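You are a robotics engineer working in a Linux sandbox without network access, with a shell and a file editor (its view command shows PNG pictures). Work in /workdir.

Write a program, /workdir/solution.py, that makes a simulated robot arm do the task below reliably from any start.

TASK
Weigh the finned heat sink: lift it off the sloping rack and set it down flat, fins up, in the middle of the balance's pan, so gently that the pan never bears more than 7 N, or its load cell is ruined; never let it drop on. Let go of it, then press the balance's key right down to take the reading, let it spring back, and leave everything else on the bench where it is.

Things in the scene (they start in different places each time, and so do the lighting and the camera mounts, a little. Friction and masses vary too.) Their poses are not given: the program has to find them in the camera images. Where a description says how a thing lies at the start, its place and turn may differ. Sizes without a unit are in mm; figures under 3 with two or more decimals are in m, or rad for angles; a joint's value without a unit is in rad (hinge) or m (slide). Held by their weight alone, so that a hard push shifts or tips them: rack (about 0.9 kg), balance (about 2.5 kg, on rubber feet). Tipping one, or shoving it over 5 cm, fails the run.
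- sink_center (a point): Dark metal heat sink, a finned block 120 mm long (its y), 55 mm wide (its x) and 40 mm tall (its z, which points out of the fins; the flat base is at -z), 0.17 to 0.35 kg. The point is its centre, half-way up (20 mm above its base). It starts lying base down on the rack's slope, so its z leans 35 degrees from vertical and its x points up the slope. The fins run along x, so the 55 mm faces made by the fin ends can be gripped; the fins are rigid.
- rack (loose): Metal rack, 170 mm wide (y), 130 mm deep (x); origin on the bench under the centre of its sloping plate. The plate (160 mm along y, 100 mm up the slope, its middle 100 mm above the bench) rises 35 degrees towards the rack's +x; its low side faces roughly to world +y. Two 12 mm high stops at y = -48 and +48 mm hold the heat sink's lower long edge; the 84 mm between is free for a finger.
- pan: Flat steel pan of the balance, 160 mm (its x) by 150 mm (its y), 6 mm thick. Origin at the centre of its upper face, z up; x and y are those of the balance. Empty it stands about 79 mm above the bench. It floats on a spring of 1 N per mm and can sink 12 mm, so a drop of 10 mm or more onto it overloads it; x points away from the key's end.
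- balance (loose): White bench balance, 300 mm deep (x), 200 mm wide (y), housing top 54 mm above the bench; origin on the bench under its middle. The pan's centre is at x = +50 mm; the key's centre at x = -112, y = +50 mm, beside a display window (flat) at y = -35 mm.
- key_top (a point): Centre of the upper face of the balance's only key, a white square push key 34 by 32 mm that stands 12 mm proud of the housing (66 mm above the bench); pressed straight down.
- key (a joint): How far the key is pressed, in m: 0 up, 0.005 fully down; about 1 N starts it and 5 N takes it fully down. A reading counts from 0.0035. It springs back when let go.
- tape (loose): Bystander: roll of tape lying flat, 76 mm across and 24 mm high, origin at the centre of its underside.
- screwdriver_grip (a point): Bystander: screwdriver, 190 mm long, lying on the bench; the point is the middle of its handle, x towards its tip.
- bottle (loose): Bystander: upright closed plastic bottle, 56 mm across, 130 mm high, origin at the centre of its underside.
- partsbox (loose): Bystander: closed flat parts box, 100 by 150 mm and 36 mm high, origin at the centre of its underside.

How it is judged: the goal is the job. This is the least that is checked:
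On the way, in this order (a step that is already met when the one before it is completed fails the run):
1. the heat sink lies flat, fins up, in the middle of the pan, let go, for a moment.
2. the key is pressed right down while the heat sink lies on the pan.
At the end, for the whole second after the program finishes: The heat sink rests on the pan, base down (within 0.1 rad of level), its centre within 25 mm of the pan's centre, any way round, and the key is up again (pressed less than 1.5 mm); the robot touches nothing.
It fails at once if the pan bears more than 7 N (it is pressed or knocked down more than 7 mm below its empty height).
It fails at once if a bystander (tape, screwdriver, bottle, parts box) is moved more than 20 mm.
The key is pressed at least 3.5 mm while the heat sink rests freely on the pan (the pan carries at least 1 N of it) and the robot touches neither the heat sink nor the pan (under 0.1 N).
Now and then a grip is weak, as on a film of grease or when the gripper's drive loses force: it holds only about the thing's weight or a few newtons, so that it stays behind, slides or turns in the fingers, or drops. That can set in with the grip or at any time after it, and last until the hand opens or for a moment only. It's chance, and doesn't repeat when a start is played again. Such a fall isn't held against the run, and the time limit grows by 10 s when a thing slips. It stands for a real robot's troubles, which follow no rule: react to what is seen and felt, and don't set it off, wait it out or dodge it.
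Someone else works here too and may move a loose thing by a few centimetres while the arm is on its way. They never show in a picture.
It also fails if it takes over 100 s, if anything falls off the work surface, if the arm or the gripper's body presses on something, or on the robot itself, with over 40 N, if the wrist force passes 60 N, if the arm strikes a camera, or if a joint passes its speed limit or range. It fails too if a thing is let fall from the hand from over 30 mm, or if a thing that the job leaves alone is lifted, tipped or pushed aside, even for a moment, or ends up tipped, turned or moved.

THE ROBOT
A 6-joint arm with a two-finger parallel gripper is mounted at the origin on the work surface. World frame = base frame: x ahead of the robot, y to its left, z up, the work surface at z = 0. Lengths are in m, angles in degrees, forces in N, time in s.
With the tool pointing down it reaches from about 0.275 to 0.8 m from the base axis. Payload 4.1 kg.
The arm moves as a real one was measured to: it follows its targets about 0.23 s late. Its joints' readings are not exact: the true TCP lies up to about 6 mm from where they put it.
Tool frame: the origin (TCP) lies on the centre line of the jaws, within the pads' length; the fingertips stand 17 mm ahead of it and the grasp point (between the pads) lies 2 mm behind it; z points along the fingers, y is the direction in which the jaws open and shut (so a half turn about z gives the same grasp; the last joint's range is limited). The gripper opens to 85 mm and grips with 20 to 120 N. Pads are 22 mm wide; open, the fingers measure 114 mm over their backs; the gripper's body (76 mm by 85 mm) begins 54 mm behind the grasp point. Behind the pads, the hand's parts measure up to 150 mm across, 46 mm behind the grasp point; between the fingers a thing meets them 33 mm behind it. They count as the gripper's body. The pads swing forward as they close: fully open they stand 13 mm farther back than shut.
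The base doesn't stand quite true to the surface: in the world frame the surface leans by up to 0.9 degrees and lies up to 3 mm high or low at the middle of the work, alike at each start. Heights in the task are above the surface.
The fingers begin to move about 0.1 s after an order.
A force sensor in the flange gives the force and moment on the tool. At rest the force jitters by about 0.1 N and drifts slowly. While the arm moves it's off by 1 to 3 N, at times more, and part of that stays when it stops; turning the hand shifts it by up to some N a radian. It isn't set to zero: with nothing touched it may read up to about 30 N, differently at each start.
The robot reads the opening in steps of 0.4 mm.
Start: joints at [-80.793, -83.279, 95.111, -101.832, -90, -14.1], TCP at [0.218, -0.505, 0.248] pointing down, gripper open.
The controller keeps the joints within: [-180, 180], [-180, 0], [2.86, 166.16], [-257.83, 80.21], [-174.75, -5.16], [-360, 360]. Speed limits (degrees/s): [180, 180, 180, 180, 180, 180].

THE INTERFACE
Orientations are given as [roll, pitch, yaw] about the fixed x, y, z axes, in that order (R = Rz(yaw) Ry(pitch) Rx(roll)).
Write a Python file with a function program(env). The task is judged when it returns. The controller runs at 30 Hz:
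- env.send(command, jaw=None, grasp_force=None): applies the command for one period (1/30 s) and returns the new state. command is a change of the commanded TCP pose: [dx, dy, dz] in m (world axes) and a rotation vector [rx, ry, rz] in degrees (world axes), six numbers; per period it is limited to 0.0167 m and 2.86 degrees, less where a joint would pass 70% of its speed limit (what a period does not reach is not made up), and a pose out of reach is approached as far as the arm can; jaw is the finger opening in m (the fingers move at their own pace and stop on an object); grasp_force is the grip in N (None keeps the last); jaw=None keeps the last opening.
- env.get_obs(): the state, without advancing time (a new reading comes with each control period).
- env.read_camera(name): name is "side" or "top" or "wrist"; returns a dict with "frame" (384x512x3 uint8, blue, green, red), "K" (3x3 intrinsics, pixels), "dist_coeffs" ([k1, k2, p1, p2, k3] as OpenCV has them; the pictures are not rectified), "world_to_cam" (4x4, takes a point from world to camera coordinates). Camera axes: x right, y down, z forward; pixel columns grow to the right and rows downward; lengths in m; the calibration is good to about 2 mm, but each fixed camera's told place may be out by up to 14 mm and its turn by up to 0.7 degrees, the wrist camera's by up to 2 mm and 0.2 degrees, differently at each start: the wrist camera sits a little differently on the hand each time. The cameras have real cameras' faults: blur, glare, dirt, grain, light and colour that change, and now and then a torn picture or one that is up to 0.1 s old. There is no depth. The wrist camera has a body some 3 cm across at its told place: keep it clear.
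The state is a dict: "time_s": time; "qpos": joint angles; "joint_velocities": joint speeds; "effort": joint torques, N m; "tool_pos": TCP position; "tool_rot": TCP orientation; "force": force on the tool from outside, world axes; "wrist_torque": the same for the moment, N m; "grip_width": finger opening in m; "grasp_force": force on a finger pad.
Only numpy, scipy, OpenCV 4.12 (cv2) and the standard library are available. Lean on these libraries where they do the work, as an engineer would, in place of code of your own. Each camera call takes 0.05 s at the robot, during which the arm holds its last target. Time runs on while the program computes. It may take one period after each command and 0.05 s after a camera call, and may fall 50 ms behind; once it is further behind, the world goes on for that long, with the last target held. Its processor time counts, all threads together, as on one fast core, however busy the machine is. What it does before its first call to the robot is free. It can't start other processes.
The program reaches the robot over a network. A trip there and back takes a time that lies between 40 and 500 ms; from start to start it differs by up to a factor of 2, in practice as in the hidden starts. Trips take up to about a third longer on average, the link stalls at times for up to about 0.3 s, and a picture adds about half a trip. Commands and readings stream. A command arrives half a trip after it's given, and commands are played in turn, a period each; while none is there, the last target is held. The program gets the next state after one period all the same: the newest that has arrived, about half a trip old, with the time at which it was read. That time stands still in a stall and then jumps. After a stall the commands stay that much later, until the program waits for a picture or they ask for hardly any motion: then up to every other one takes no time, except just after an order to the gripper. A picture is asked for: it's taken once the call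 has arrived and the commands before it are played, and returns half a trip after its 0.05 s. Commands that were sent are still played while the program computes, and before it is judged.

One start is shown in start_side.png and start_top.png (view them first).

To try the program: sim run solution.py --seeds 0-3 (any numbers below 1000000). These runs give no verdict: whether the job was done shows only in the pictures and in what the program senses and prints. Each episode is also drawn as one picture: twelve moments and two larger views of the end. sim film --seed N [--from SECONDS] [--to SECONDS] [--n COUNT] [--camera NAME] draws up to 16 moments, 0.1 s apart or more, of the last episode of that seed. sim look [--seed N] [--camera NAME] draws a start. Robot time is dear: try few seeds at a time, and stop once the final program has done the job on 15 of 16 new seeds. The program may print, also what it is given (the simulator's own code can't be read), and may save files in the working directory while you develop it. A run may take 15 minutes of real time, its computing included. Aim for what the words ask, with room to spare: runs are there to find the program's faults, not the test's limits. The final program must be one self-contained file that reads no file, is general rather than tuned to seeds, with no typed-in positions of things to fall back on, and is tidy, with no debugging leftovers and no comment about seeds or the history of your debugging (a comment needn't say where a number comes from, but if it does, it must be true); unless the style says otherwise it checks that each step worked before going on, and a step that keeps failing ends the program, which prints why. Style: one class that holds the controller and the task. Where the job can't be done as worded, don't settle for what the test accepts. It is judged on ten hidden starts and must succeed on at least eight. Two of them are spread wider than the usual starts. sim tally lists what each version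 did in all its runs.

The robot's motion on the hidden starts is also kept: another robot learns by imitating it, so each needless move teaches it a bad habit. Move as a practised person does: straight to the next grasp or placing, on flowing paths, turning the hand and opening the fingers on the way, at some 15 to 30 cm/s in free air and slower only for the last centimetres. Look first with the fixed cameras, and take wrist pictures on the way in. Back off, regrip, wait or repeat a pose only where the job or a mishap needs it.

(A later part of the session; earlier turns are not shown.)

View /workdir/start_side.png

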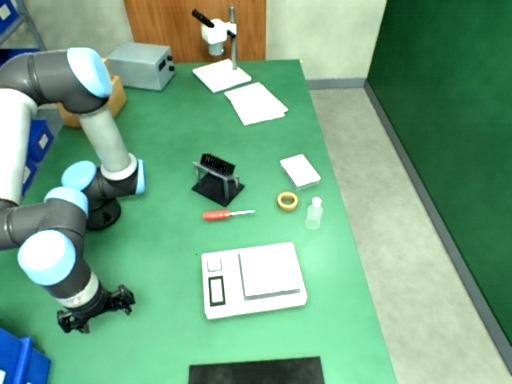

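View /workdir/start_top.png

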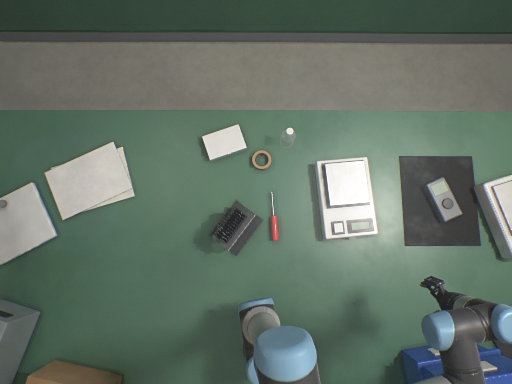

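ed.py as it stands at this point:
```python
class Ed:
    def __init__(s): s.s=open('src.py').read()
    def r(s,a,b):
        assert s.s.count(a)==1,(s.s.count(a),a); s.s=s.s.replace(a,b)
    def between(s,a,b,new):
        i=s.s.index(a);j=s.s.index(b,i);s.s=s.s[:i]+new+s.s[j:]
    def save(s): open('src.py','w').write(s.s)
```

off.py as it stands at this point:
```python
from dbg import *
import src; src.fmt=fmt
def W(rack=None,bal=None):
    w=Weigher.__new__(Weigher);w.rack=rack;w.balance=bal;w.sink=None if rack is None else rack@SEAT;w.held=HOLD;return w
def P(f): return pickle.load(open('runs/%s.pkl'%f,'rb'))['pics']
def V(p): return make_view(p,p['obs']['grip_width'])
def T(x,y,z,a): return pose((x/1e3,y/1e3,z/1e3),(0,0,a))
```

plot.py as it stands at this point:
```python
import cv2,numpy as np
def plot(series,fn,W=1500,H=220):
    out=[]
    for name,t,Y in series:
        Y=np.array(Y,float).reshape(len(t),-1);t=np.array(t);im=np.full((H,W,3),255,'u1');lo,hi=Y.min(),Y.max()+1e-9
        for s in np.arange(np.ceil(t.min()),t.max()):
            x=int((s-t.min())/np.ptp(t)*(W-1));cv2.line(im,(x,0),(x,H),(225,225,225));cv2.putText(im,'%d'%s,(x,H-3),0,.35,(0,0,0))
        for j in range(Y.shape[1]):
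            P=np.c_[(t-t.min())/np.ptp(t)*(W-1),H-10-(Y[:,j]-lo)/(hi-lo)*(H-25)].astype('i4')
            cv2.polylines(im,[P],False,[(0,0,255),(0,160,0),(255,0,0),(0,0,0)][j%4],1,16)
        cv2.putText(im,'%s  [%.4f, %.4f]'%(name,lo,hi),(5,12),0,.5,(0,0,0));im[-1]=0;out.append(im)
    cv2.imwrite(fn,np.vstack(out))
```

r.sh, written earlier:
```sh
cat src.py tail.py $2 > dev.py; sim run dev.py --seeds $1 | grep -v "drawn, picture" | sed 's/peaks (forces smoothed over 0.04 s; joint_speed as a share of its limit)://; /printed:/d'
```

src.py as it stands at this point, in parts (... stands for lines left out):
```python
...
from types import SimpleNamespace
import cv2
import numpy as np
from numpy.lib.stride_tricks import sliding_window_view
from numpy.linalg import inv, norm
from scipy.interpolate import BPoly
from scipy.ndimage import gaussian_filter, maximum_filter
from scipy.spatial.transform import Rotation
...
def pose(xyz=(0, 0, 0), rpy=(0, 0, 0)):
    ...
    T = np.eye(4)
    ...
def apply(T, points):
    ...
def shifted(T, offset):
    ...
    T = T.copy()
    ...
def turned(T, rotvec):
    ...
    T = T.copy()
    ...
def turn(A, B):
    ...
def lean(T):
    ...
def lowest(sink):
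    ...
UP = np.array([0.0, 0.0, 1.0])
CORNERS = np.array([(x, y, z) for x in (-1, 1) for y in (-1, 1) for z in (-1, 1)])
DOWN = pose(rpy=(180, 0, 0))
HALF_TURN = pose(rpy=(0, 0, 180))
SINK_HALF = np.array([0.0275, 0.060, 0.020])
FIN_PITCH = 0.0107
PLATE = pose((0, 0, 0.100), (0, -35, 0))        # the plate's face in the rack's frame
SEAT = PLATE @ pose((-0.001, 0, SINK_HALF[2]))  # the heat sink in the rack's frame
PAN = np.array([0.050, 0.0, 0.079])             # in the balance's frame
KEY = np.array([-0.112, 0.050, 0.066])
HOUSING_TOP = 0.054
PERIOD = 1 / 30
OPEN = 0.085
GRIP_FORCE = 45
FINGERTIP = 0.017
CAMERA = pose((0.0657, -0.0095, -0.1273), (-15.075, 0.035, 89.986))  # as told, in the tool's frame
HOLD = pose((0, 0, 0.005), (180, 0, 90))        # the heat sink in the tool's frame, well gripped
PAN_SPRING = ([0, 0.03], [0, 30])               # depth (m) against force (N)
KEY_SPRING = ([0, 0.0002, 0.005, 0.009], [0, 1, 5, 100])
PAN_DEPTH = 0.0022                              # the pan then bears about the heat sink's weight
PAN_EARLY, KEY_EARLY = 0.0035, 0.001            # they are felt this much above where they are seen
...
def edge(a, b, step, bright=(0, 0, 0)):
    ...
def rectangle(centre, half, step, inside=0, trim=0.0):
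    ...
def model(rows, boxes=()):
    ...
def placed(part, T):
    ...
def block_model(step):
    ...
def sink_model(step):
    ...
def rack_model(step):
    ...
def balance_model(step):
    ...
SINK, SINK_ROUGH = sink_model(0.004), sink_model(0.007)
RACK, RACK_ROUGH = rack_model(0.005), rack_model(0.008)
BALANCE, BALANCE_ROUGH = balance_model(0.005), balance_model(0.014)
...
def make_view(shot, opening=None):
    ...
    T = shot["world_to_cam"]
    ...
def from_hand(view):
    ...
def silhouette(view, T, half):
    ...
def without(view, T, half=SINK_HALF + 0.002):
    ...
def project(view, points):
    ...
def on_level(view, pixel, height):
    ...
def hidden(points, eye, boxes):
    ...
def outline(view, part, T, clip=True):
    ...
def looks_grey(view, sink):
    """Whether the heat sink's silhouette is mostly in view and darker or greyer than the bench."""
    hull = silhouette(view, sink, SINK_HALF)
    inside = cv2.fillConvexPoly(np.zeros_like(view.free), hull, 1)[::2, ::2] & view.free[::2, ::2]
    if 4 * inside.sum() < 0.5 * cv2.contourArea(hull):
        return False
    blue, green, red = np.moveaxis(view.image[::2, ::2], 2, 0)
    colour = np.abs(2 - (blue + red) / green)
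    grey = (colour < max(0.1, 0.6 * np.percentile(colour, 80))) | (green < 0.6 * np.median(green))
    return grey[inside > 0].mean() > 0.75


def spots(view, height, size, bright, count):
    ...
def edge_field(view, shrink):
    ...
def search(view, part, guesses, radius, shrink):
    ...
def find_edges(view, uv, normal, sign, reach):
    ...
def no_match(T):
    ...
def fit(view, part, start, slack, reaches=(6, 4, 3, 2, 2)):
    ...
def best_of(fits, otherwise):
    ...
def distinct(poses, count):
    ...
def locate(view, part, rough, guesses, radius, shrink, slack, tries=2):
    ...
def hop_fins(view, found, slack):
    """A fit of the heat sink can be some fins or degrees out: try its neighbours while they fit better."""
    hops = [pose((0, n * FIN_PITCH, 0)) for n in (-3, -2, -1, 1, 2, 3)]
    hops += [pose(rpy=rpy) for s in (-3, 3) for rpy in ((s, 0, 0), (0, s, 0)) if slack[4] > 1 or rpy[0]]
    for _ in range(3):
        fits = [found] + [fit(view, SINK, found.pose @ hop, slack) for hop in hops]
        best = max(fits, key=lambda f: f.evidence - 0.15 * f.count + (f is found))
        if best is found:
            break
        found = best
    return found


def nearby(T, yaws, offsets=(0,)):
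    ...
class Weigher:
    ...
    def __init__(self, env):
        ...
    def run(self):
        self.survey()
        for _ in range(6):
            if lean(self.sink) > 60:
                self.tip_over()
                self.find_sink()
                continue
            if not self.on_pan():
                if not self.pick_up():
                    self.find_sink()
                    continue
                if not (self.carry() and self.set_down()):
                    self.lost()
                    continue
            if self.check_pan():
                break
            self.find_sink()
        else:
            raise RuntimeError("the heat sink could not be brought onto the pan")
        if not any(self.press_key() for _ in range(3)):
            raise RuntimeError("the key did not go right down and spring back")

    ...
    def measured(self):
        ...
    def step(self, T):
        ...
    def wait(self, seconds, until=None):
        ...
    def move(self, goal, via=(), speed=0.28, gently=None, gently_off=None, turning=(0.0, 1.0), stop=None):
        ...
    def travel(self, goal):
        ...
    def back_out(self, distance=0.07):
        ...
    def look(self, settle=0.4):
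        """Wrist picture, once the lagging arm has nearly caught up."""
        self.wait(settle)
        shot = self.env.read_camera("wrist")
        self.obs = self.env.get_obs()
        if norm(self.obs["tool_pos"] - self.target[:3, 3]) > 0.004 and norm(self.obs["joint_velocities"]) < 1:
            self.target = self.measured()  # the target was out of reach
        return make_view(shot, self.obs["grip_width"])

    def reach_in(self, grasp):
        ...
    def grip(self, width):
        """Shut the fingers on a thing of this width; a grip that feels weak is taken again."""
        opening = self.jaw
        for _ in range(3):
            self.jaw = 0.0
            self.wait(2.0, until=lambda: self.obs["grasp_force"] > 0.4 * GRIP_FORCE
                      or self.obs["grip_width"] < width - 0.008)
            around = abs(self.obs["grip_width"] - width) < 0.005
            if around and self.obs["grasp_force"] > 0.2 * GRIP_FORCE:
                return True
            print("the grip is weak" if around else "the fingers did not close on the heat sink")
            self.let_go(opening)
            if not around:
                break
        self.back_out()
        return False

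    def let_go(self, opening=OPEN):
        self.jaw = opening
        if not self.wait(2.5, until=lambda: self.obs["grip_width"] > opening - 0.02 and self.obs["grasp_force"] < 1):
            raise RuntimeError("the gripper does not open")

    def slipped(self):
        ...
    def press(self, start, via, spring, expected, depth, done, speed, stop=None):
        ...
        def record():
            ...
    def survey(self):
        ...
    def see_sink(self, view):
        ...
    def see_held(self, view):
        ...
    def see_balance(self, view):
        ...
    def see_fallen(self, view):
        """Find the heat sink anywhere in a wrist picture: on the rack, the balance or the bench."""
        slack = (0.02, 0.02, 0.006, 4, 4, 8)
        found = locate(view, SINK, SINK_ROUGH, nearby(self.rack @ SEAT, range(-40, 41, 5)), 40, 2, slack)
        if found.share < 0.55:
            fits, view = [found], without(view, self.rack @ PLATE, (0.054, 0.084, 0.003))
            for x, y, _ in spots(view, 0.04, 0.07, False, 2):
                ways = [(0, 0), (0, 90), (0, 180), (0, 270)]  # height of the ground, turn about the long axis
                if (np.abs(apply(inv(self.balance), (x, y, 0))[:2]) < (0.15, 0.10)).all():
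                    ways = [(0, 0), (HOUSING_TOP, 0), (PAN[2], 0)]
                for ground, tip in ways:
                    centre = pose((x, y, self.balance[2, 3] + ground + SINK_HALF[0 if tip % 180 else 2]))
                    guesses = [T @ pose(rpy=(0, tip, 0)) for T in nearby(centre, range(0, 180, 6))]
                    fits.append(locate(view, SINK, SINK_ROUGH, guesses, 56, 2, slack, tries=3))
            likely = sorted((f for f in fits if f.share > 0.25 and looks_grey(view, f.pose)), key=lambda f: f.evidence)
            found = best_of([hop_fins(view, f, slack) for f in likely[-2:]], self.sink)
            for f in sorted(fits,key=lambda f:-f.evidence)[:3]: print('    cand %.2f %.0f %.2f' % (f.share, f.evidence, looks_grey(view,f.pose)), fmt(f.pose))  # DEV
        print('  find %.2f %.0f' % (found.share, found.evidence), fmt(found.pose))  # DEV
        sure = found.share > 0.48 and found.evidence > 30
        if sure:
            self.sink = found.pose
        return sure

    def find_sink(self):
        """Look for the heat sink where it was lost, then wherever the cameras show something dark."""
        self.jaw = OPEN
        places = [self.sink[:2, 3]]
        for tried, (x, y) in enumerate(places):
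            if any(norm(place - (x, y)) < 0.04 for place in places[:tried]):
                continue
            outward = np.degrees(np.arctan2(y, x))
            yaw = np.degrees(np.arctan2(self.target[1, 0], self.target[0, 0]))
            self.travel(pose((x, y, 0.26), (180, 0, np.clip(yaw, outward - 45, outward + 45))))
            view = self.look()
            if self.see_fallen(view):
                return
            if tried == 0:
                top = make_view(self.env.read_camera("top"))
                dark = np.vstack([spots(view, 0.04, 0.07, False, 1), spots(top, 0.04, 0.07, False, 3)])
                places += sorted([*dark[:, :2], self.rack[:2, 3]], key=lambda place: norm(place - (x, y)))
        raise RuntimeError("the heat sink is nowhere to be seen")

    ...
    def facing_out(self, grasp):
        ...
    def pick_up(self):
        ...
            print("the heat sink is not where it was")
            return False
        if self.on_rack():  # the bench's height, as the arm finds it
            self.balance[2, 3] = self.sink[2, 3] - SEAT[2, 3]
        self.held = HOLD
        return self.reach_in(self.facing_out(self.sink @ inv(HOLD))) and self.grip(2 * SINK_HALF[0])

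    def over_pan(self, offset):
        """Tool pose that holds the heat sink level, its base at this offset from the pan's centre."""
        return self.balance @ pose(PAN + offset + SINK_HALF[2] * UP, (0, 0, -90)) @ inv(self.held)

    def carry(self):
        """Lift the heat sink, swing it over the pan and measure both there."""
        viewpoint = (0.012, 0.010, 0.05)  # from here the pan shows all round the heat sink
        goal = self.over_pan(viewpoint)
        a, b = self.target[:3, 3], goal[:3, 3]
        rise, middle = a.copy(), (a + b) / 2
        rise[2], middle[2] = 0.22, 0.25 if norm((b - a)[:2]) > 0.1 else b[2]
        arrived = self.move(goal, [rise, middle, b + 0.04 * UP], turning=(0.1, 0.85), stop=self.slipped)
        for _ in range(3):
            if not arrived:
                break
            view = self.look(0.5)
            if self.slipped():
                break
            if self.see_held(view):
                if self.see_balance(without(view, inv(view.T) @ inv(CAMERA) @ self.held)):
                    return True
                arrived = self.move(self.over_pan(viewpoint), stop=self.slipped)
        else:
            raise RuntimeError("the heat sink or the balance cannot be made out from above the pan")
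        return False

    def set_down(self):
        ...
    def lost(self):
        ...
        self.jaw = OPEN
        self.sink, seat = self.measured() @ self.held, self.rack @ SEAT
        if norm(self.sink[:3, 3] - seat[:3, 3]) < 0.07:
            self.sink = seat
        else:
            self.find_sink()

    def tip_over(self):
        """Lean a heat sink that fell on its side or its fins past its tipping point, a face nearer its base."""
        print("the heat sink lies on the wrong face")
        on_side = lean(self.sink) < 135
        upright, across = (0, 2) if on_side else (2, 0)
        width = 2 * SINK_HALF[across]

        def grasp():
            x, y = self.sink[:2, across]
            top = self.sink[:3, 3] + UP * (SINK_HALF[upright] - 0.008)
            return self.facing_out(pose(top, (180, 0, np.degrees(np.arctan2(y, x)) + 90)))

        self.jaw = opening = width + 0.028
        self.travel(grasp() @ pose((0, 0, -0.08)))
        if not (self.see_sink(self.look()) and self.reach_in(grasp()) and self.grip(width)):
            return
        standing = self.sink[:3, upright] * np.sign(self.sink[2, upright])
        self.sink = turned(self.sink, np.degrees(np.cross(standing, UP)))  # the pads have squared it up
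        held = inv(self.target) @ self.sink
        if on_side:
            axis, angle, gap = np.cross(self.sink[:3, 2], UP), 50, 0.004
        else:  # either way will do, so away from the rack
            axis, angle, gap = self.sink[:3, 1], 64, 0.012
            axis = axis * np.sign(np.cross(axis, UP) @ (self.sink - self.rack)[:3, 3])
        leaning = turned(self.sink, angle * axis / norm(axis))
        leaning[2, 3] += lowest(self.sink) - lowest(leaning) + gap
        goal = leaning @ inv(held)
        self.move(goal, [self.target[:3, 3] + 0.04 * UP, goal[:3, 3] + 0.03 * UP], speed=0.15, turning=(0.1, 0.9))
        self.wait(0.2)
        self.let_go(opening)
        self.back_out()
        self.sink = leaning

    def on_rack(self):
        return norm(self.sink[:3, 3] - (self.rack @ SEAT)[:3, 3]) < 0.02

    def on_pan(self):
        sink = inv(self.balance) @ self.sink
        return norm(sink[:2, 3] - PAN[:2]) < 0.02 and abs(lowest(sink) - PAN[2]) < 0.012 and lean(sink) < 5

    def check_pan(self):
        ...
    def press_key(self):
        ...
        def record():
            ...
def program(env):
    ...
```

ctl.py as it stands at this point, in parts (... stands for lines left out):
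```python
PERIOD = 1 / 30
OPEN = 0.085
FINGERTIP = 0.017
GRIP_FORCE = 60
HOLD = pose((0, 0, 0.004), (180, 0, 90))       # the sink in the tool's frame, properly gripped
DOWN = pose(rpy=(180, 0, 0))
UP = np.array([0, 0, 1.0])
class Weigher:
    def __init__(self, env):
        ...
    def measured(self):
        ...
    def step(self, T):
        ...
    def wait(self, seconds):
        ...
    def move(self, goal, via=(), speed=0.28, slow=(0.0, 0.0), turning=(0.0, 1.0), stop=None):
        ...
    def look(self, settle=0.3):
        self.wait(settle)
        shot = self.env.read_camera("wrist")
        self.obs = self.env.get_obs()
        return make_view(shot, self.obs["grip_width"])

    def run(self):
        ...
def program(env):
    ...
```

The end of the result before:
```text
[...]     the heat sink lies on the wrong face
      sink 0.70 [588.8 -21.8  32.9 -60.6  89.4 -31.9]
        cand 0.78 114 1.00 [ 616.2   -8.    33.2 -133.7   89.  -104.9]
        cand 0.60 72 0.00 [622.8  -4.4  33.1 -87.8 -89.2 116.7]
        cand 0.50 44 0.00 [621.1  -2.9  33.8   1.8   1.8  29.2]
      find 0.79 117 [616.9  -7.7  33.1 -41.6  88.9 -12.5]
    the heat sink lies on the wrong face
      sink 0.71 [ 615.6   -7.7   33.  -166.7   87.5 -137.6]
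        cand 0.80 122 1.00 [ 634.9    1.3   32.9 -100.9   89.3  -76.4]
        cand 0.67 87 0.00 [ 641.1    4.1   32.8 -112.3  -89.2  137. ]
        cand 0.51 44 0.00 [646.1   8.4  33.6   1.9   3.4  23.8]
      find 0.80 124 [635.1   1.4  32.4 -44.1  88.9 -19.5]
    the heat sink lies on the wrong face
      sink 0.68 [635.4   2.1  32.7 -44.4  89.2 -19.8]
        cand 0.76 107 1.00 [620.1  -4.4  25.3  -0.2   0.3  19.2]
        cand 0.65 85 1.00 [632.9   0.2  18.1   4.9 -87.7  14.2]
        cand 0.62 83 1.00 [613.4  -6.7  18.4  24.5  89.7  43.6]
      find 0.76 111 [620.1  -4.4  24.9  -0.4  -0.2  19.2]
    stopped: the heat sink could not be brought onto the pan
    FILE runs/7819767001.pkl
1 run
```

```bash
cd /workdir; sim film --seed 13 --from 14.5 --to 17.3 --n 12; sim film --seed 8 --from 18 --to 23 --n 16
```

```text
picture: /workdir/pics/part_1_13.png
picture: /workdir/pics/part_2_8.png
```

View /workdir/pics/part_1_13.png

View /workdir/pics/part_2_8.png

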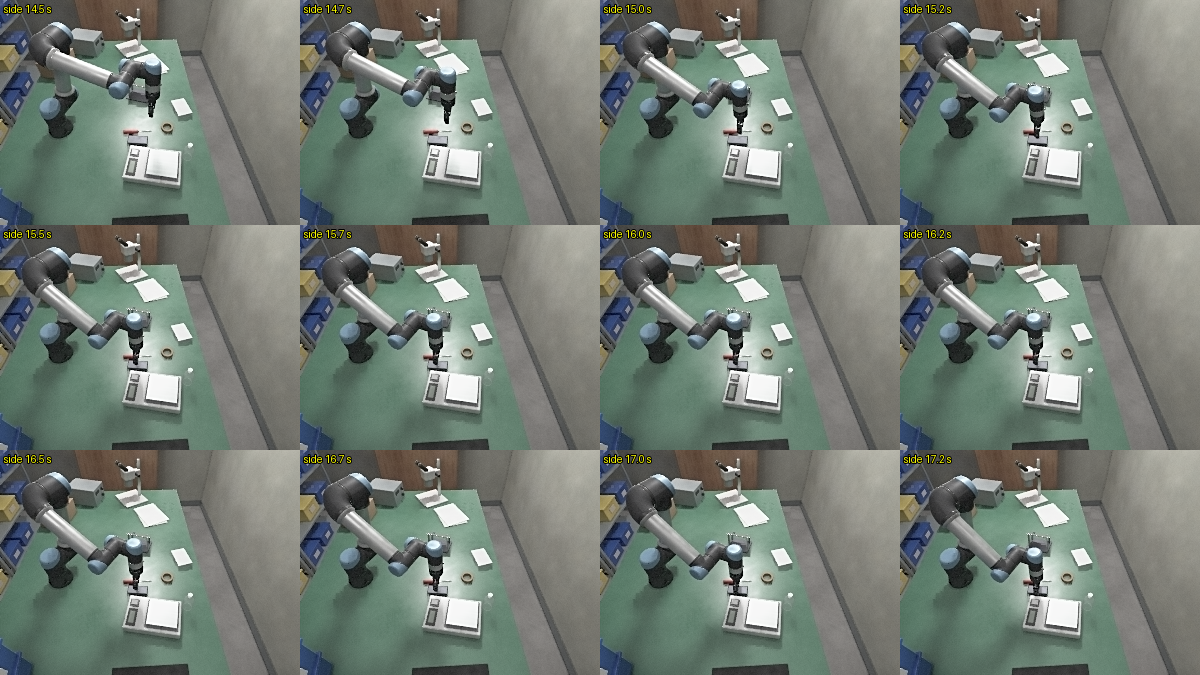

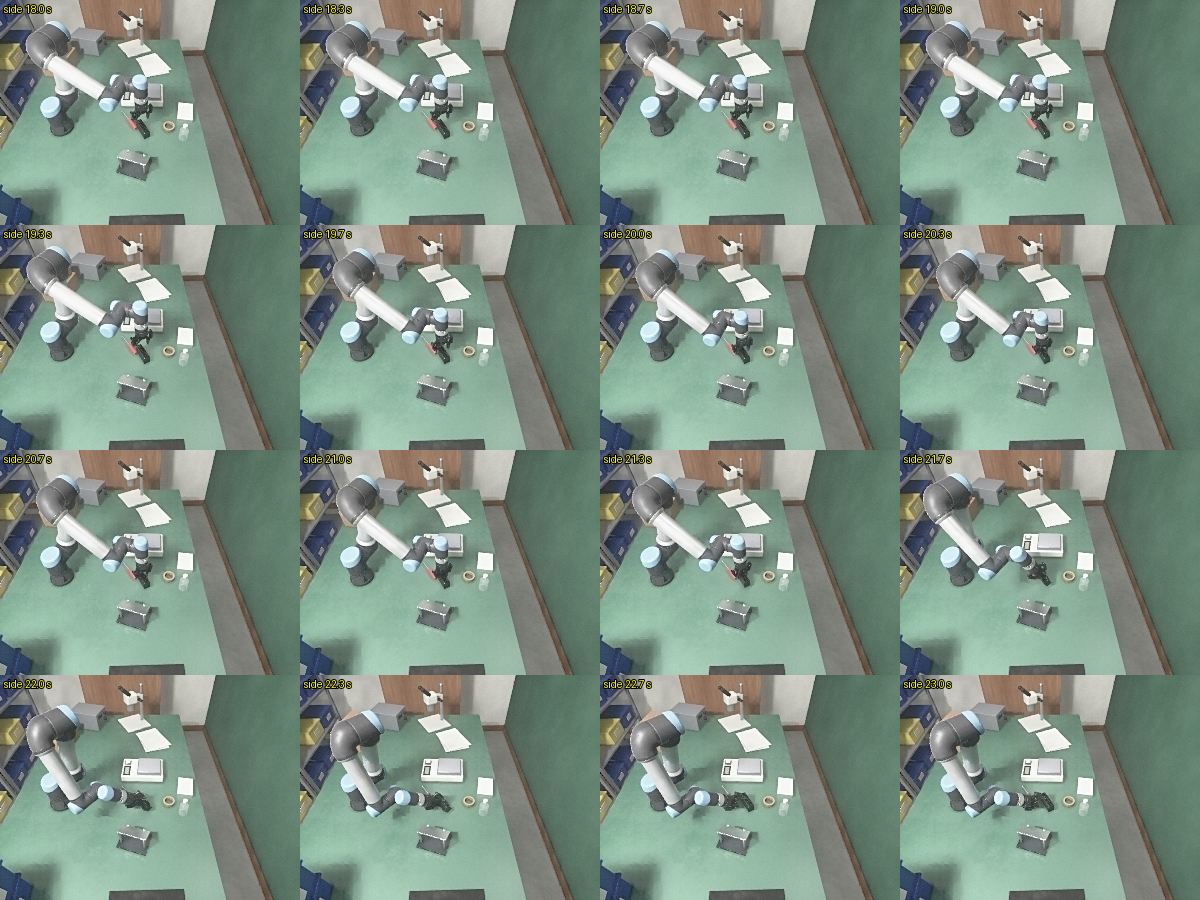

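```bash
cd /workdir; python3 - <<'E'
from ed import Ed
e=Ed()
e.r("ways = [(0, 0), (0, 90), (0, 180), (0, 270)]","ways = [(0, 0), (0, 90), (0, 270)]")
e.r("SINK_HALF[0 if tip % 180 else 2]","SINK_HALF[0 if tip else 2]")
e.r('"the heat sink is nowhere to be seen"','"the heat sink is nowhere to be seen on its base or its side"')
e.r("(green < 0.6 * np.median(green))","(green < 0.72 * np.median(green))")
e.between("    def tip_over","    def on_rack",'''    def tip_over(self):
        """Lean a heat sink that fell on its side past its tipping point, so that it settles on its base."""
        print("the heat sink lies on its side")
        width = 2 * SINK_HALF[2]

        def grasp():
            top = self.sink[:3, 3] + UP * (SINK_HALF[0] - 0.008)
            return self.facing_out(pose(top, (180, 0, np.degrees(np.arctan2(self.sink[1, 2], self.sink[0, 2])) + 90)))

        self.jaw = opening = width + 0.026
        self.travel(grasp() @ pose((0, 0, -0.08)))
        if not (self.see_sink(self.look()) and self.reach_in(grasp() @ self.room_for(grasp())) and self.grip(width)):
            return
        axis = np.cross(self.sink[:3, 2], UP)
        leaning = turned(self.sink, 64 * axis / norm(axis))
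        leaning[2, 3] += lowest(self.sink) - lowest(leaning) + 0.012
        goal = leaning @ inv(self.sink) @ self.target
        self.move(goal, [self.target[:3, 3] + 0.04 * UP, goal[:3, 3] + 0.03 * UP], speed=0.15, turning=(0.1, 0.9))
        self.wait(0.2)
        self.let_go(opening)
        self.back_out()
        self.sink = leaning

    def room_for(self, grasp):
        """Shift along a fallen heat sink that keeps the hand off the balance and the rack's plate."""
        fingers = CORNERS * (0.014, self.jaw / 2 + 0.018, 0.010)
        knuckles = CORNERS * (0.022, self.jaw / 2 + 0.036, 0.010) - 0.055 * UP
        boxes = placed(BALANCE, self.balance).boxes + placed(RACK, self.rack).boxes[:1]
        for along in (0, 0.02, -0.02, 0.04, -0.04):
            hand = apply(grasp @ pose((along, 0, 0)), np.vstack([fingers, knuckles]))
            if not hidden(hand, apply(grasp, (0, 0, -10)), boxes).any():
                return pose((along, 0, 0))
        raise RuntimeError("the heat sink fell too close to the balance or the rack to be gripped")

''')
e.between("        for _ in range(3):\n            self.travel(self.facing_out","    def over_pan",'''        self.jaw = OPEN if self.on_rack() else 0.074
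        for _ in range(3):
            self.travel(self.facing_out(self.sink @ inv(HOLD)) @ pose((0, 0, -0.09)))
            if self.see_sink(self.look()):
                break
        else:
            print("the heat sink is not where it was")
            return False
        grasp, shift = self.facing_out(self.sink @ inv(HOLD)), pose()
        if self.on_rack():
            self.balance[2, 3] = self.sink[2, 3] - SEAT[2, 3]  # the bench's height, as the arm finds it
        else:
            shift = self.room_for(grasp)
        self.held = inv(shift) @ HOLD
        return self.reach_in(grasp @ shift) and self.grip(2 * SINK_HALF[0])

''')
e.r("> opening - 0.02 and","> opening - 0.015 and")
e.save()
E
bash r.sh 8 i5.py; bash r.sh 15 i2.py
```

```text
seed 8: stopped at 15.53 s: the force at the wrist passed 60 N (15.53 s, 1.6 s of it while the program computed)
   {'wrist_N': 62.53, 'joint_speed': 0.33}
      survey bal 0.94 [537.2 259.2  -0.    0.    0.   -3.3]
      survey rack 0.72 [ 486.2 -296.3   -0.    -0.    -0.  -108.7]
      rack 0.52 [ 482.7 -287.9    3.5    0.3   -0.4 -108.4]
      sink 0.85 [ 489.6 -274.1  122.5    0.2  -35.5 -108.4]
    the heat sink slipped out of the fingers
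        cand 0.60 97 1.00 [514.5 -58.   19.8  -5.9  86.8  14.6]
        cand 0.67 93 1.00 [520.9 -54.9  25.3   1.5   2.4  20.7]
        cand 0.55 74 0.00 [ 533.7  -50.    20.2  179.5  -87.  -156.1]
      find 0.62 121 [516.3 -57.6  18.8  -4.8  78.6  16.8]
    the heat sink lies on its side
      sink 0.50 [524.4 -52.6  16.7   3.8  86.   25. ]
    FILE runs/7919945233.pkl
1 run
seed 15: stopped at 18.32 s: the arm or the gripper's body pressed on something with over 40 N (gripper body on screwdriver_c1) (18.32 s, 1.43 s of it while the program computed)
   {'wrist_N': 42.66, 'joint_speed': 0.33}
      survey bal 0.98 [491.7 197.5  -0.    0.   -0.   -3.5]
      survey rack 0.61 [ 497.6 -231.6    0.    -0.    -0.  -144.8]
      rack 0.62 [ 496.9 -239.4    3.9    0.2   -1.6 -146.2]
      sink 0.81 [ 512.4 -231.2  120.9   -0.   -36.4 -146.1]
    the heat sink slipped out of the fingers
        cand 0.66 95 1.00 [ 504.2   40.1   33.2  130.6   89.6 -136.6]
        cand 0.43 32 1.00 [507.3  47.2  29.9 105.1 -83.  -15.7]
        cand 0.36 18 1.00 [509.7  47.8  26.3   2.   -0.1  92.2]
      find 0.67 101 [504.3  40.3  33.4  67.5  89.6 160.2]
    the heat sink lies on its side
      sink 0.59 [ 503.8   40.5   32.7 -178.1   89.8  -84.9]
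    FILE runs/7985278616.pkl
1 run
```

```bash
cd /workdir; python3 - <<'E'
from ed import Ed
e=Ed()
e.between("    def tip_over","    def room_for","")
e.r("""                self.tip_over()
                self.find_sink()
                continue
""","""                raise RuntimeError("the heat sink fell on its side, and cannot be set fins up from there")
""")
e.r("""            likely = sorted((f for f in fits if f.share > 0.25 and looks_grey(view, f.pose)), key=lambda f: f.evidence)
            found = best_of([hop_fins(view, f, slack) for f in likely[-2:]], self.sink)
""","""            likely = sorted((f for f in fits if f.share > 0.25 and looks_grey(view, f.pose)), key=lambda f: f.evidence)
            fits = [hop_fins(view, f, slack) for f in likely[-2:]]
            found = best_of([f for f in fits if lowest(f.pose) > self.balance[2, 3] - 0.007], self.sink)
""")
e.save()
E
cat > t6.py <<'E'
from off import *
for f,rk,bl,i in ((7919945233,T(482,-287.7,3,-108.5),T(537,259,6.7,-3.3),2),(7985278616,T(497,-239,4,-146),T(491,197,5,-3.3),2),(6743080043,T(514,181.4,.5,-145.7),T(521,-317,3,7.6),2)):
    w=W(rk,bl);print(w.see_fallen(V(P(f)[i])))
E
python3 t6.py
cat > i6.py <<'E'

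_send=Rec.send
def send(s,c,jaw=None,grasp_force=None):
    if sum(p['name']=='wrist' for p in s.pics)==2 and jaw==0:
        s.n=getattr(s,'n',0)+1
        if 14<=s.n<24: jaw=0.060
    return _send(s,c,jaw,grasp_force)
Rec.send=send
E
(cat inj_drop.py; echo AT=44) > i7.py
bash r.sh 16 i6.py; bash r.sh 17 i7.py
```

```text
    cand 0.62 120 1.00 [516.3 -57.6  18.8  -4.7  78.5  16.9]
    cand 0.66 98 1.00 [519.6 -55.4  24.4   1.4  -2.   20.5]
  find 0.66 98 [519.6 -55.4  24.4   1.4  -2.   20.5]
True
    cand 0.50 15 0.00 [441.1  44.3  30.1 -62.  -88.  153.4]
    cand 0.46 12 0.00 [ 429.1   33.9   35.2  114.5   86.6 -151.7]
  find 0.50 15 [441.1  44.3  30.1 -62.  -88.  153.4]
False
    cand 0.66 79 1.00 [551.3  39.5  27.9   4.   -8.1  75. ]
    cand 0.55 68 1.00 [543.8  37.6  28.7 -24.6 -88.2  99.6]
  find 0.66 79 [551.3  39.5  27.9   4.   -8.1  75. ]
True
seed 16: ran (21.64 s, 0.49 s of it while the program computed)
   {'wrist_N': 9.85, 'joint_speed': 0.3}; upsets: ['balance was moved 20 mm at 9.0 s']
      survey bal 0.97 [ 634.1 -124.3   -0.    -0.    -0.     7.8]
      survey rack 0.75 [576.  220.8   0.    0.   -0.  -95.1]
      rack 0.53 [582.7 235.1   6.1   0.   -0.7 -95.9]
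      sink 0.77 [583.7 248.8 120.9  -0.2 -35.6 -95.7]
      held 0.78 [   0.    -0.4   10.2 -179.8    0.    90. ]
      balance 0.70 doubt 0.8 [ 663.1 -118.9    5.4   -0.    -0.1    8.5]
      contact-expected 9.6 sunk 3.7 load 2.8 peak 3.3
      balance 0.83 doubt 0.7 [ 662.3 -118.7    5.6   -0.1    0.2    8.1]
      sink 0.84 [ 711.5 -112.1  104.6    0.5   -0.8  -81.6]
      on pan [ 49.3  -0.6  99.2   0.8  -0.7 -89.8]
      contact-expected -1.2 sunk 5.1 load 6.7 peak 6.9
      springback [4.9208 4.386  4.3061 4.3061 4.0988 3.3041]
    the heat sink is on the pan and the reading is taken
    FILE runs/8090333386.pkl
1 run
seed 17: ran (22.62 s, 3.55 s of it while the program computed)
   {'wrist_N': 6.5, 'joint_speed': 0.24}
      survey bal 0.92 [444.7 256.1  -0.    0.    0.    2.4]
      survey rack 0.78 [ 589.6 -189.    -0.     0.    -0.  -105.8]
      rack 0.55 [ 604.5 -205.6    4.4   -0.2   -1.  -105.9]
      sink 0.80 [ 608.9 -188.7  122.2   -0.4  -35.9 -105.6]
    the heat sink slipped out of the fingers
        cand 0.33 7 1.00 [582.7 287.8  38.2  21.3 -86.3 -19.1]
      find 0.33 7 [582.7 287.8  38.2  21.3 -86.3 -19.1]
        cand 0.34 3 1.00 [273.9 315.7  25.1 -46.3 -82.1 140.4]
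      find 0.00 -inf [506.2 268.7 155.4   0.   -0.  -87.5]
        cand 0.53 65 1.00 [445.4 209.   53.7 130.6  84.9 133.2]
      find 0.53 65 [445.4 209.   53.7 130.6  84.9 133.2]
    stopped: the heat sink fell on its side, and cannot be set fins up from there
    FILE runs/8154170450.pkl
1 run
```

```bash
cd /workdir; cat > v7.py <<'E'
from off import *
from plot import plot
import sys
f=sys.argv[1];d=pickle.load(open('runs/%s.pkl'%f,'rb'))
O=[o for _,_,o in d['log']];t=np.array([o['time_s'] for o in O]);F=np.array([o['force'] for o in O]);Pp=np.array([o['tool_pos'] for o in O])
plot([('Fz',t,F[:,2]),('z',t,np.clip(Pp[:,2],0,.14)),('w, gf',t,[(o['grip_width']*1e3,o['grasp_force']) for o in O])],'pics/p.png',W=1536)
Wp=[p for p in d['pics'] if p['name']=='wrist']
w=W();v=V(Wp[1]);w.see_held(v)
cv2.imwrite('pics/z.png',np.vstack([cv2.imread('pics/p.png'),np.hstack([Wp[0]['frame'],draw(from_hand(v),[(SINK,w.held)],1),Wp[2]['frame']])]))
E
python3 v7.py 8090333386
```

View /workdir/pics/z.png

```text
  held 0.78 [   0.    -0.4   10.2 -179.8    0.    90. ]
```

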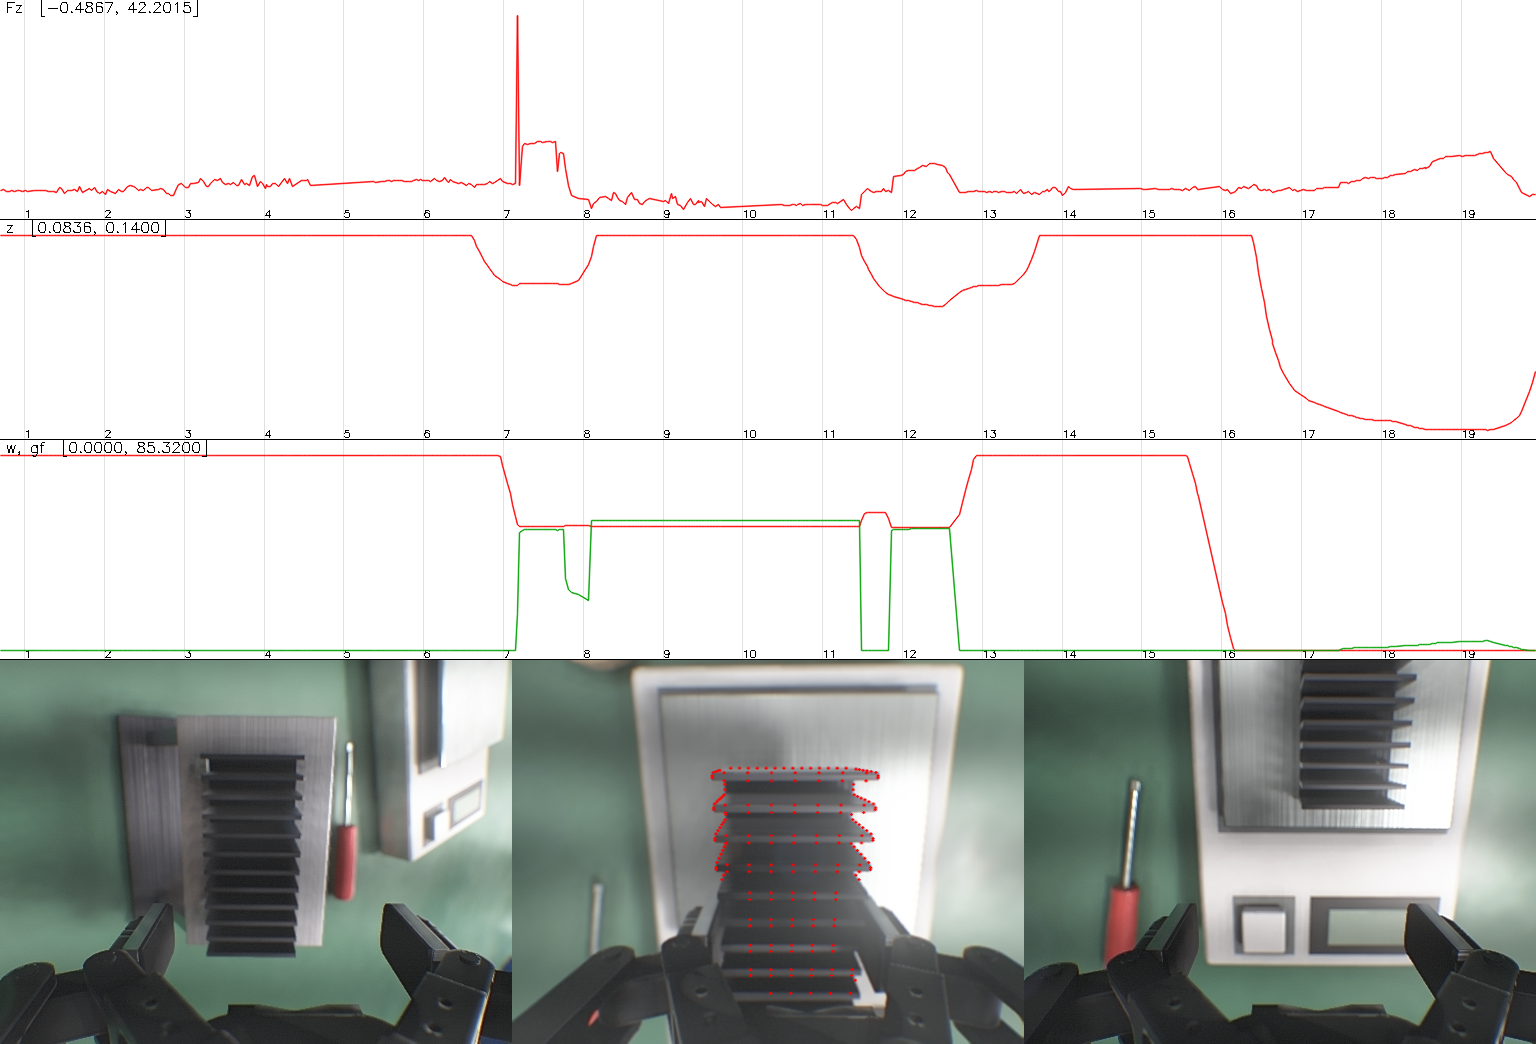

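```bash
cd /workdir; python3 - <<'E'
from ed import Ed
e=Ed()
e.between("        if norm(self.obs[\"tool_pos\"] - self.target","        return make_view(shot","""        if norm(self.obs["tool_pos"] - self.target[:3, 3]) > 0.004 or norm(turn(self.measured(), self.target)) > 1.5:
            self.wait(0.7)
            self.target = self.measured()  # the controller could not follow the whole way
""")
e.r("""        for _ in range(3):
            self.travel(self.facing_out(self.sink @ inv(HOLD)) @ pose((0, 0, -0.09)))""","""        for distance in (0.09, 0.12, 0.16):
            self.travel(self.facing_out(self.sink @ inv(HOLD)) @ pose((0, 0, -distance)))""")
e.r("rise[2], middle[2] = 0.22, 0.25 if","rise[2], middle[2] = 0.25, 0.22 if")
e.save()
E
cat > t7.py <<'E'
from off import *
for f in sorted(glob.glob('runs/65*')):
    d=pickle.load(open(f,'rb'));O=[o for _,_,o in d['log']];J=[j for _,j,_ in d['log']];Wp=[p for p in d['pics'] if p['name']=='wrist']
    q=np.array([o['qpos'] for o in O]);F=np.array([o['force'][2] for o in O]);gf=np.array([o['grasp_force'] for o in O]);z=np.array([o['tool_pos'][2] for o in O])
    Ts=[pose(o['tool_pos'],o['tool_rot']) for o in O];i=np.argmax(gf>10)+3;S0=Ts[i]@HOLD
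    if S0[2,0]<0: H=HOLD@HALF_TURN
    else: H=HOLD
    PL=Ts[i]@H@inv(SEAT)@PLATE;pts=np.vstack([edge((x,-.06,-.02),(x,.06,-.02),.01)[:,:3] for x in (-.0275,0,.0275)]);c=[]
    for Tt in Ts[i:Wp[1]['i']]:
        p=apply(inv(PL)@Tt@H,pts)
        if norm(Tt[:3,3]-Ts[i][:3,3])>.04: c.append(norm(np.maximum(abs(p)-(.05,.08,0),0),axis=1).min())
    a=Wp[1]['i'];r=a+np.argmax(gf[a:]<1);base=np.median(F[a:a+10])
    print(f,'elbow min %.0f q5 %.0f..%.0f'%(q[:,2].min(),q[:,4].min(),q[:,4].max()),'plate clr %.0f'%(min(c)*1e3),'load before release %.1f after %.1f'%(F[r-3:r].mean()-base,F[r+3:r+9].mean()-base),'min gf %.0f'%gf[i:r-2].min())
E
python3 t7.py; mkdir -p looks; for s in $(seq 200 239); do f=$(sim look --seed $s --camera top | awk '{print $2}'); mv $f looks/top_$s.png; done
cat > t8.py <<'E'
from off import *
c=pickle.load(open(sorted(glob.glob('data/cap*'))[0],'rb'))['top'];ims=[]
class Env:
    def __init__(s,f): s.f=f;s.n=0
    def read_camera(s,n):
        s.n+=1
        if s.n>1: raise RuntimeError('second')
        return dict(c,frame=s.f)
import io,contextlib
for f in sorted(glob.glob('looks/*')):
    w=W();w.env=Env(cv2.imread(f));b=io.StringIO()
    with contextlib.redirect_stdout(b):
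        try: w.survey()
        except RuntimeError: print('FAIL')
    print(f[10:13],' '.join(b.getvalue().split()))
    ims.append(draw(make_view(dict(c,frame=w.env.f)),[(m,t) for m,t in ((BALANCE_ROUGH,w.balance),(RACK_ROUGH,w.rack)) if t is not None],1)[110:280,120:420])
grid(ims,6,'pics/z.png')
E
python3 t8.py
```

View /workdir/pics/z.png

```text
runs/6525533389.pkl elbow min 80 q5 -125..-90 plate clr 39 load before release 1.9 after 2.6 min gf 52
runs/6529097554.pkl elbow min 89 q5 -121..-90 plate clr 25 load before release 1.9 after 2.3 min gf 49
runs/6532523397.pkl elbow min 88 q5 -124..-90 plate clr 42 load before release 2.6 after 2.2 min gf 51
runs/6537505573.pkl elbow min 75 q5 -110..-90 plate clr 23 load before release 1.9 after 1.7 min gf 48
runs/6583763835.pkl elbow min 58 q5 -108..-90 plate clr 25 load before release 1.9 after 2.5 min gf 51
runs/6585046338.pkl elbow min 86 q5 -125..-90 plate clr 42 load before release 2.1 after 2.6 min gf 50
runs/6593665557.pkl elbow min 71 q5 -121..-90 plate clr 16 load before release 2.0 after 2.7 min gf 13
runs/6598216393.pkl elbow min 72 q5 -125..-90 plate clr 44 load before release 2.5 after 2.6 min gf 49
200 survey bal 0.98 [580.2 236. 0. 0. -0. -2.3] survey rack 0.75 [ 633.9 -121.2 -0. 0. -0. -100.9]
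201 survey bal 0.98 [522.8 211.4 -0. 0. 0. -0.5] survey rack 0.68 [ 444.1 -256.2 -0. -0. -0. -109.3]
202 survey bal 0.96 [521.5 156.7 0. 0. -0. 6.6] survey rack 0.83 [ 609.9 -275.1 0. -0. 0. -111.3]
203 survey bal 0.86 [549.9 238.6 0. 0. -0. -1. ] survey rack 0.63 [ 654.1 -210.8 -0. 0. -0. -110.1]
204 survey bal 0.87 [457.9 358.4 0. 0. 0. -6.3] survey rack 0.65 [ 465.8 -57. 0. -0. -0. -106.6]
205 survey bal 0.88 [412.8 304.6 -0. -0. -0. -8.6] survey rack 0.71 [ 511.6 -275.7 -0. -0. -0. -136.2]
206 survey bal 0.96 [471.7 248.8 -0. 0. 0. 8.5] survey rack 0.54 [ 594.1 -132.5 0. -0. -0. -111.8]
207 survey bal 0.97 [509.4 239.7 0. 0. -0. -5.4] survey rack 0.64 [ 435.6 -113.1 -0. 0. -0. -87.6]
208 survey bal 0.75 [624.1 310.2 0. 0. -0. 7.5] survey rack 0.77 [630. -97.2 0. 0. 0. -74.8]
209 survey bal 0.94 [ 568.7 -226.8 0. -0. -0. 5. ] survey rack 0.59 [ 553.7 222. 0. -0. -0. -123.6]
210 survey bal 0.89 [ 502.2 -282.6 0. -0. -0. -1.4] survey rack 0.73 [ 408.6 203.7 0. 0. -0. -111.9]
211 survey bal 0.83 [581.4 379.6 0. 0. -0. -1. ] survey rack 0.58 [ 610.5 -127.7 0. -0. 0. -68.9]
212 survey bal 0.85 [ 415. -339.3 0. -0. 0. 1.9] survey rack 0.68 [481.6 189.3 0. -0. -0. -90.6]
213 survey bal 0.94 [ 592.9 -215. -0. 0. -0. -12.7] survey rack 0.65 [ 526.2 295.2 0. -0. -0. -109.3]
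214 survey bal 0.98 [589.2 140.2 0. -0. -0. -13.1] survey rack 0.75 [ 419.5 -235.3 -0. -0. -0. -109.4]
215 survey bal 0.94 [526.7 224.9 -0. 0. 0. -0.2] survey rack 0.77 [ 636.4 -213.4 -0. -0. -0. -73.1]
216 survey bal 0.94 [645.2 207.3 0. 0. -0. -2.2] survey rack 0.74 [ 535.8 -229.3 -0. 0. 0. -125.2]
217 survey bal 0.92 [566.6 192.2 0. 0. -0. 4.5] survey rack 0.57 [ 653.6 -179.3 -0. -0. -0. -74.1]
218 survey bal 0.93 [458. 263.4 -0. 0. -0. -9.2] survey rack 0.80 [ 657.9 -137.7 -0. -0. -0. -73.4]
219 survey bal 0.89 [ 589.6 -279. 0. -0. -0. -7.4] survey rack 0.74 [538.7 157.2 0. -0. -0. -73.5]
220 survey bal 0.89 [ 483.9 -309.1 -0. 0. -0. 10.1] survey rack 0.64 [475.9 272.5 -0. 0. -0. -76.8]
221 survey bal 0.97 [456.1 217.8 -0. 0. 0. -8.7] survey rack 0.72 [ 574.2 -195.5 -0. -0. -0. -117.3]
222 survey bal 0.97 [ 633.9 -104.2 0. -0. -0. -1. ] survey rack 0.71 [498.4 187.5 0. -0. -0. -87.8]
223 survey bal 0.96 [ 603.2 -248.5 -0. -0. 0. 7.3] survey rack 0.63 [ 527. 249. 0. 0. -0. -117.9]
224 survey bal 0.89 [ 439.5 -318.1 -0. 0. -0. 8. ] survey rack 0.69 [ 579.9 302.5 0. 0. -0. -127.3]
225 survey bal 0.84 [555. 369.5 0. 0. -0. 2.5] survey rack 0.58 [ 621.8 -115.2 0. -0. 0. -117.1]
226 survey bal 0.98 [508.6 183.8 -0. 0. -0. -10.3] survey rack 0.74 [596.9 -84.6 -0. -0. -0. -72.7]
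227 survey bal 0.86 [ 609.3 -285.8 0. -0. -0. 9.7] survey rack 0.58 [ 510.6 211.4 0. 0. -0. -132.1]
228 survey bal 0.79 [590.6 315.7 0. 0. -0. 9.4] survey rack 0.34 [635.9 396.3 0. -0. -0. -80.4] FAIL
229 survey bal 0.96 [593.8 217.7 -0. 0. -0. -3.1] survey rack 0.64 [ 530.9 -192.1 -0. -0. -0. -113. ]
230 survey bal 0.84 [ 510.8 -248.2 -0. 0. 0. 7.9] survey rack 0.81 [ 444.6 207.7 0. 0. -0. -106.7]
231 survey bal 0.94 [ 612.6 -221.4 0. -0. -0. -10.3] survey rack 0.66 [505.6 189.9 0. 0. -0. -97.7]
232 survey bal 0.96 [ 524.4 -175.1 -0. -0. -0. -4.2] survey rack 0.70 [ 472.8 165.3 0. 0. -0. -124.3]
233 survey bal 0.93 [ 510.3 -229.3 -0. 0. -0. -4.1] survey rack 0.71 [ 562. 305.1 0. -0. -0. -115. ]
234 survey bal 0.97 [497.7 228.4 0. 0. -0. -9.8] survey rack 0.74 [ 640.6 -121.1 0. -0. -0. -104.9]
235 survey bal 0.96 [ 592.9 -167.6 -0. 0. 0. -5.5] survey rack 0.73 [ 492.9 324.9 0. -0. -0. -125.4]
236 survey bal 0.90 [ 462.7 -275.6 0. -0. -0. 0.5] survey rack 0.70 [572.4 172.1 0. 0. -0. -99.4]
237 survey bal 0.88 [479.2 283.4 0. 0. -0. -8.6] survey rack 0.61 [ 552.4 -154.9 0. -0. -0. -94.7]
238 survey bal 0.83 [ 524.4 -256.7 0. -0. -0. -9.5] survey rack 0.72 [ 600.3 91.2 0. -0. -0. -111.9]
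239 survey bal 0.84 [516.5 128.9 0. -0. -0. -11.1] survey rack 0.71 [ 539.4 -194. -0. -0. 0. -111.6]
```

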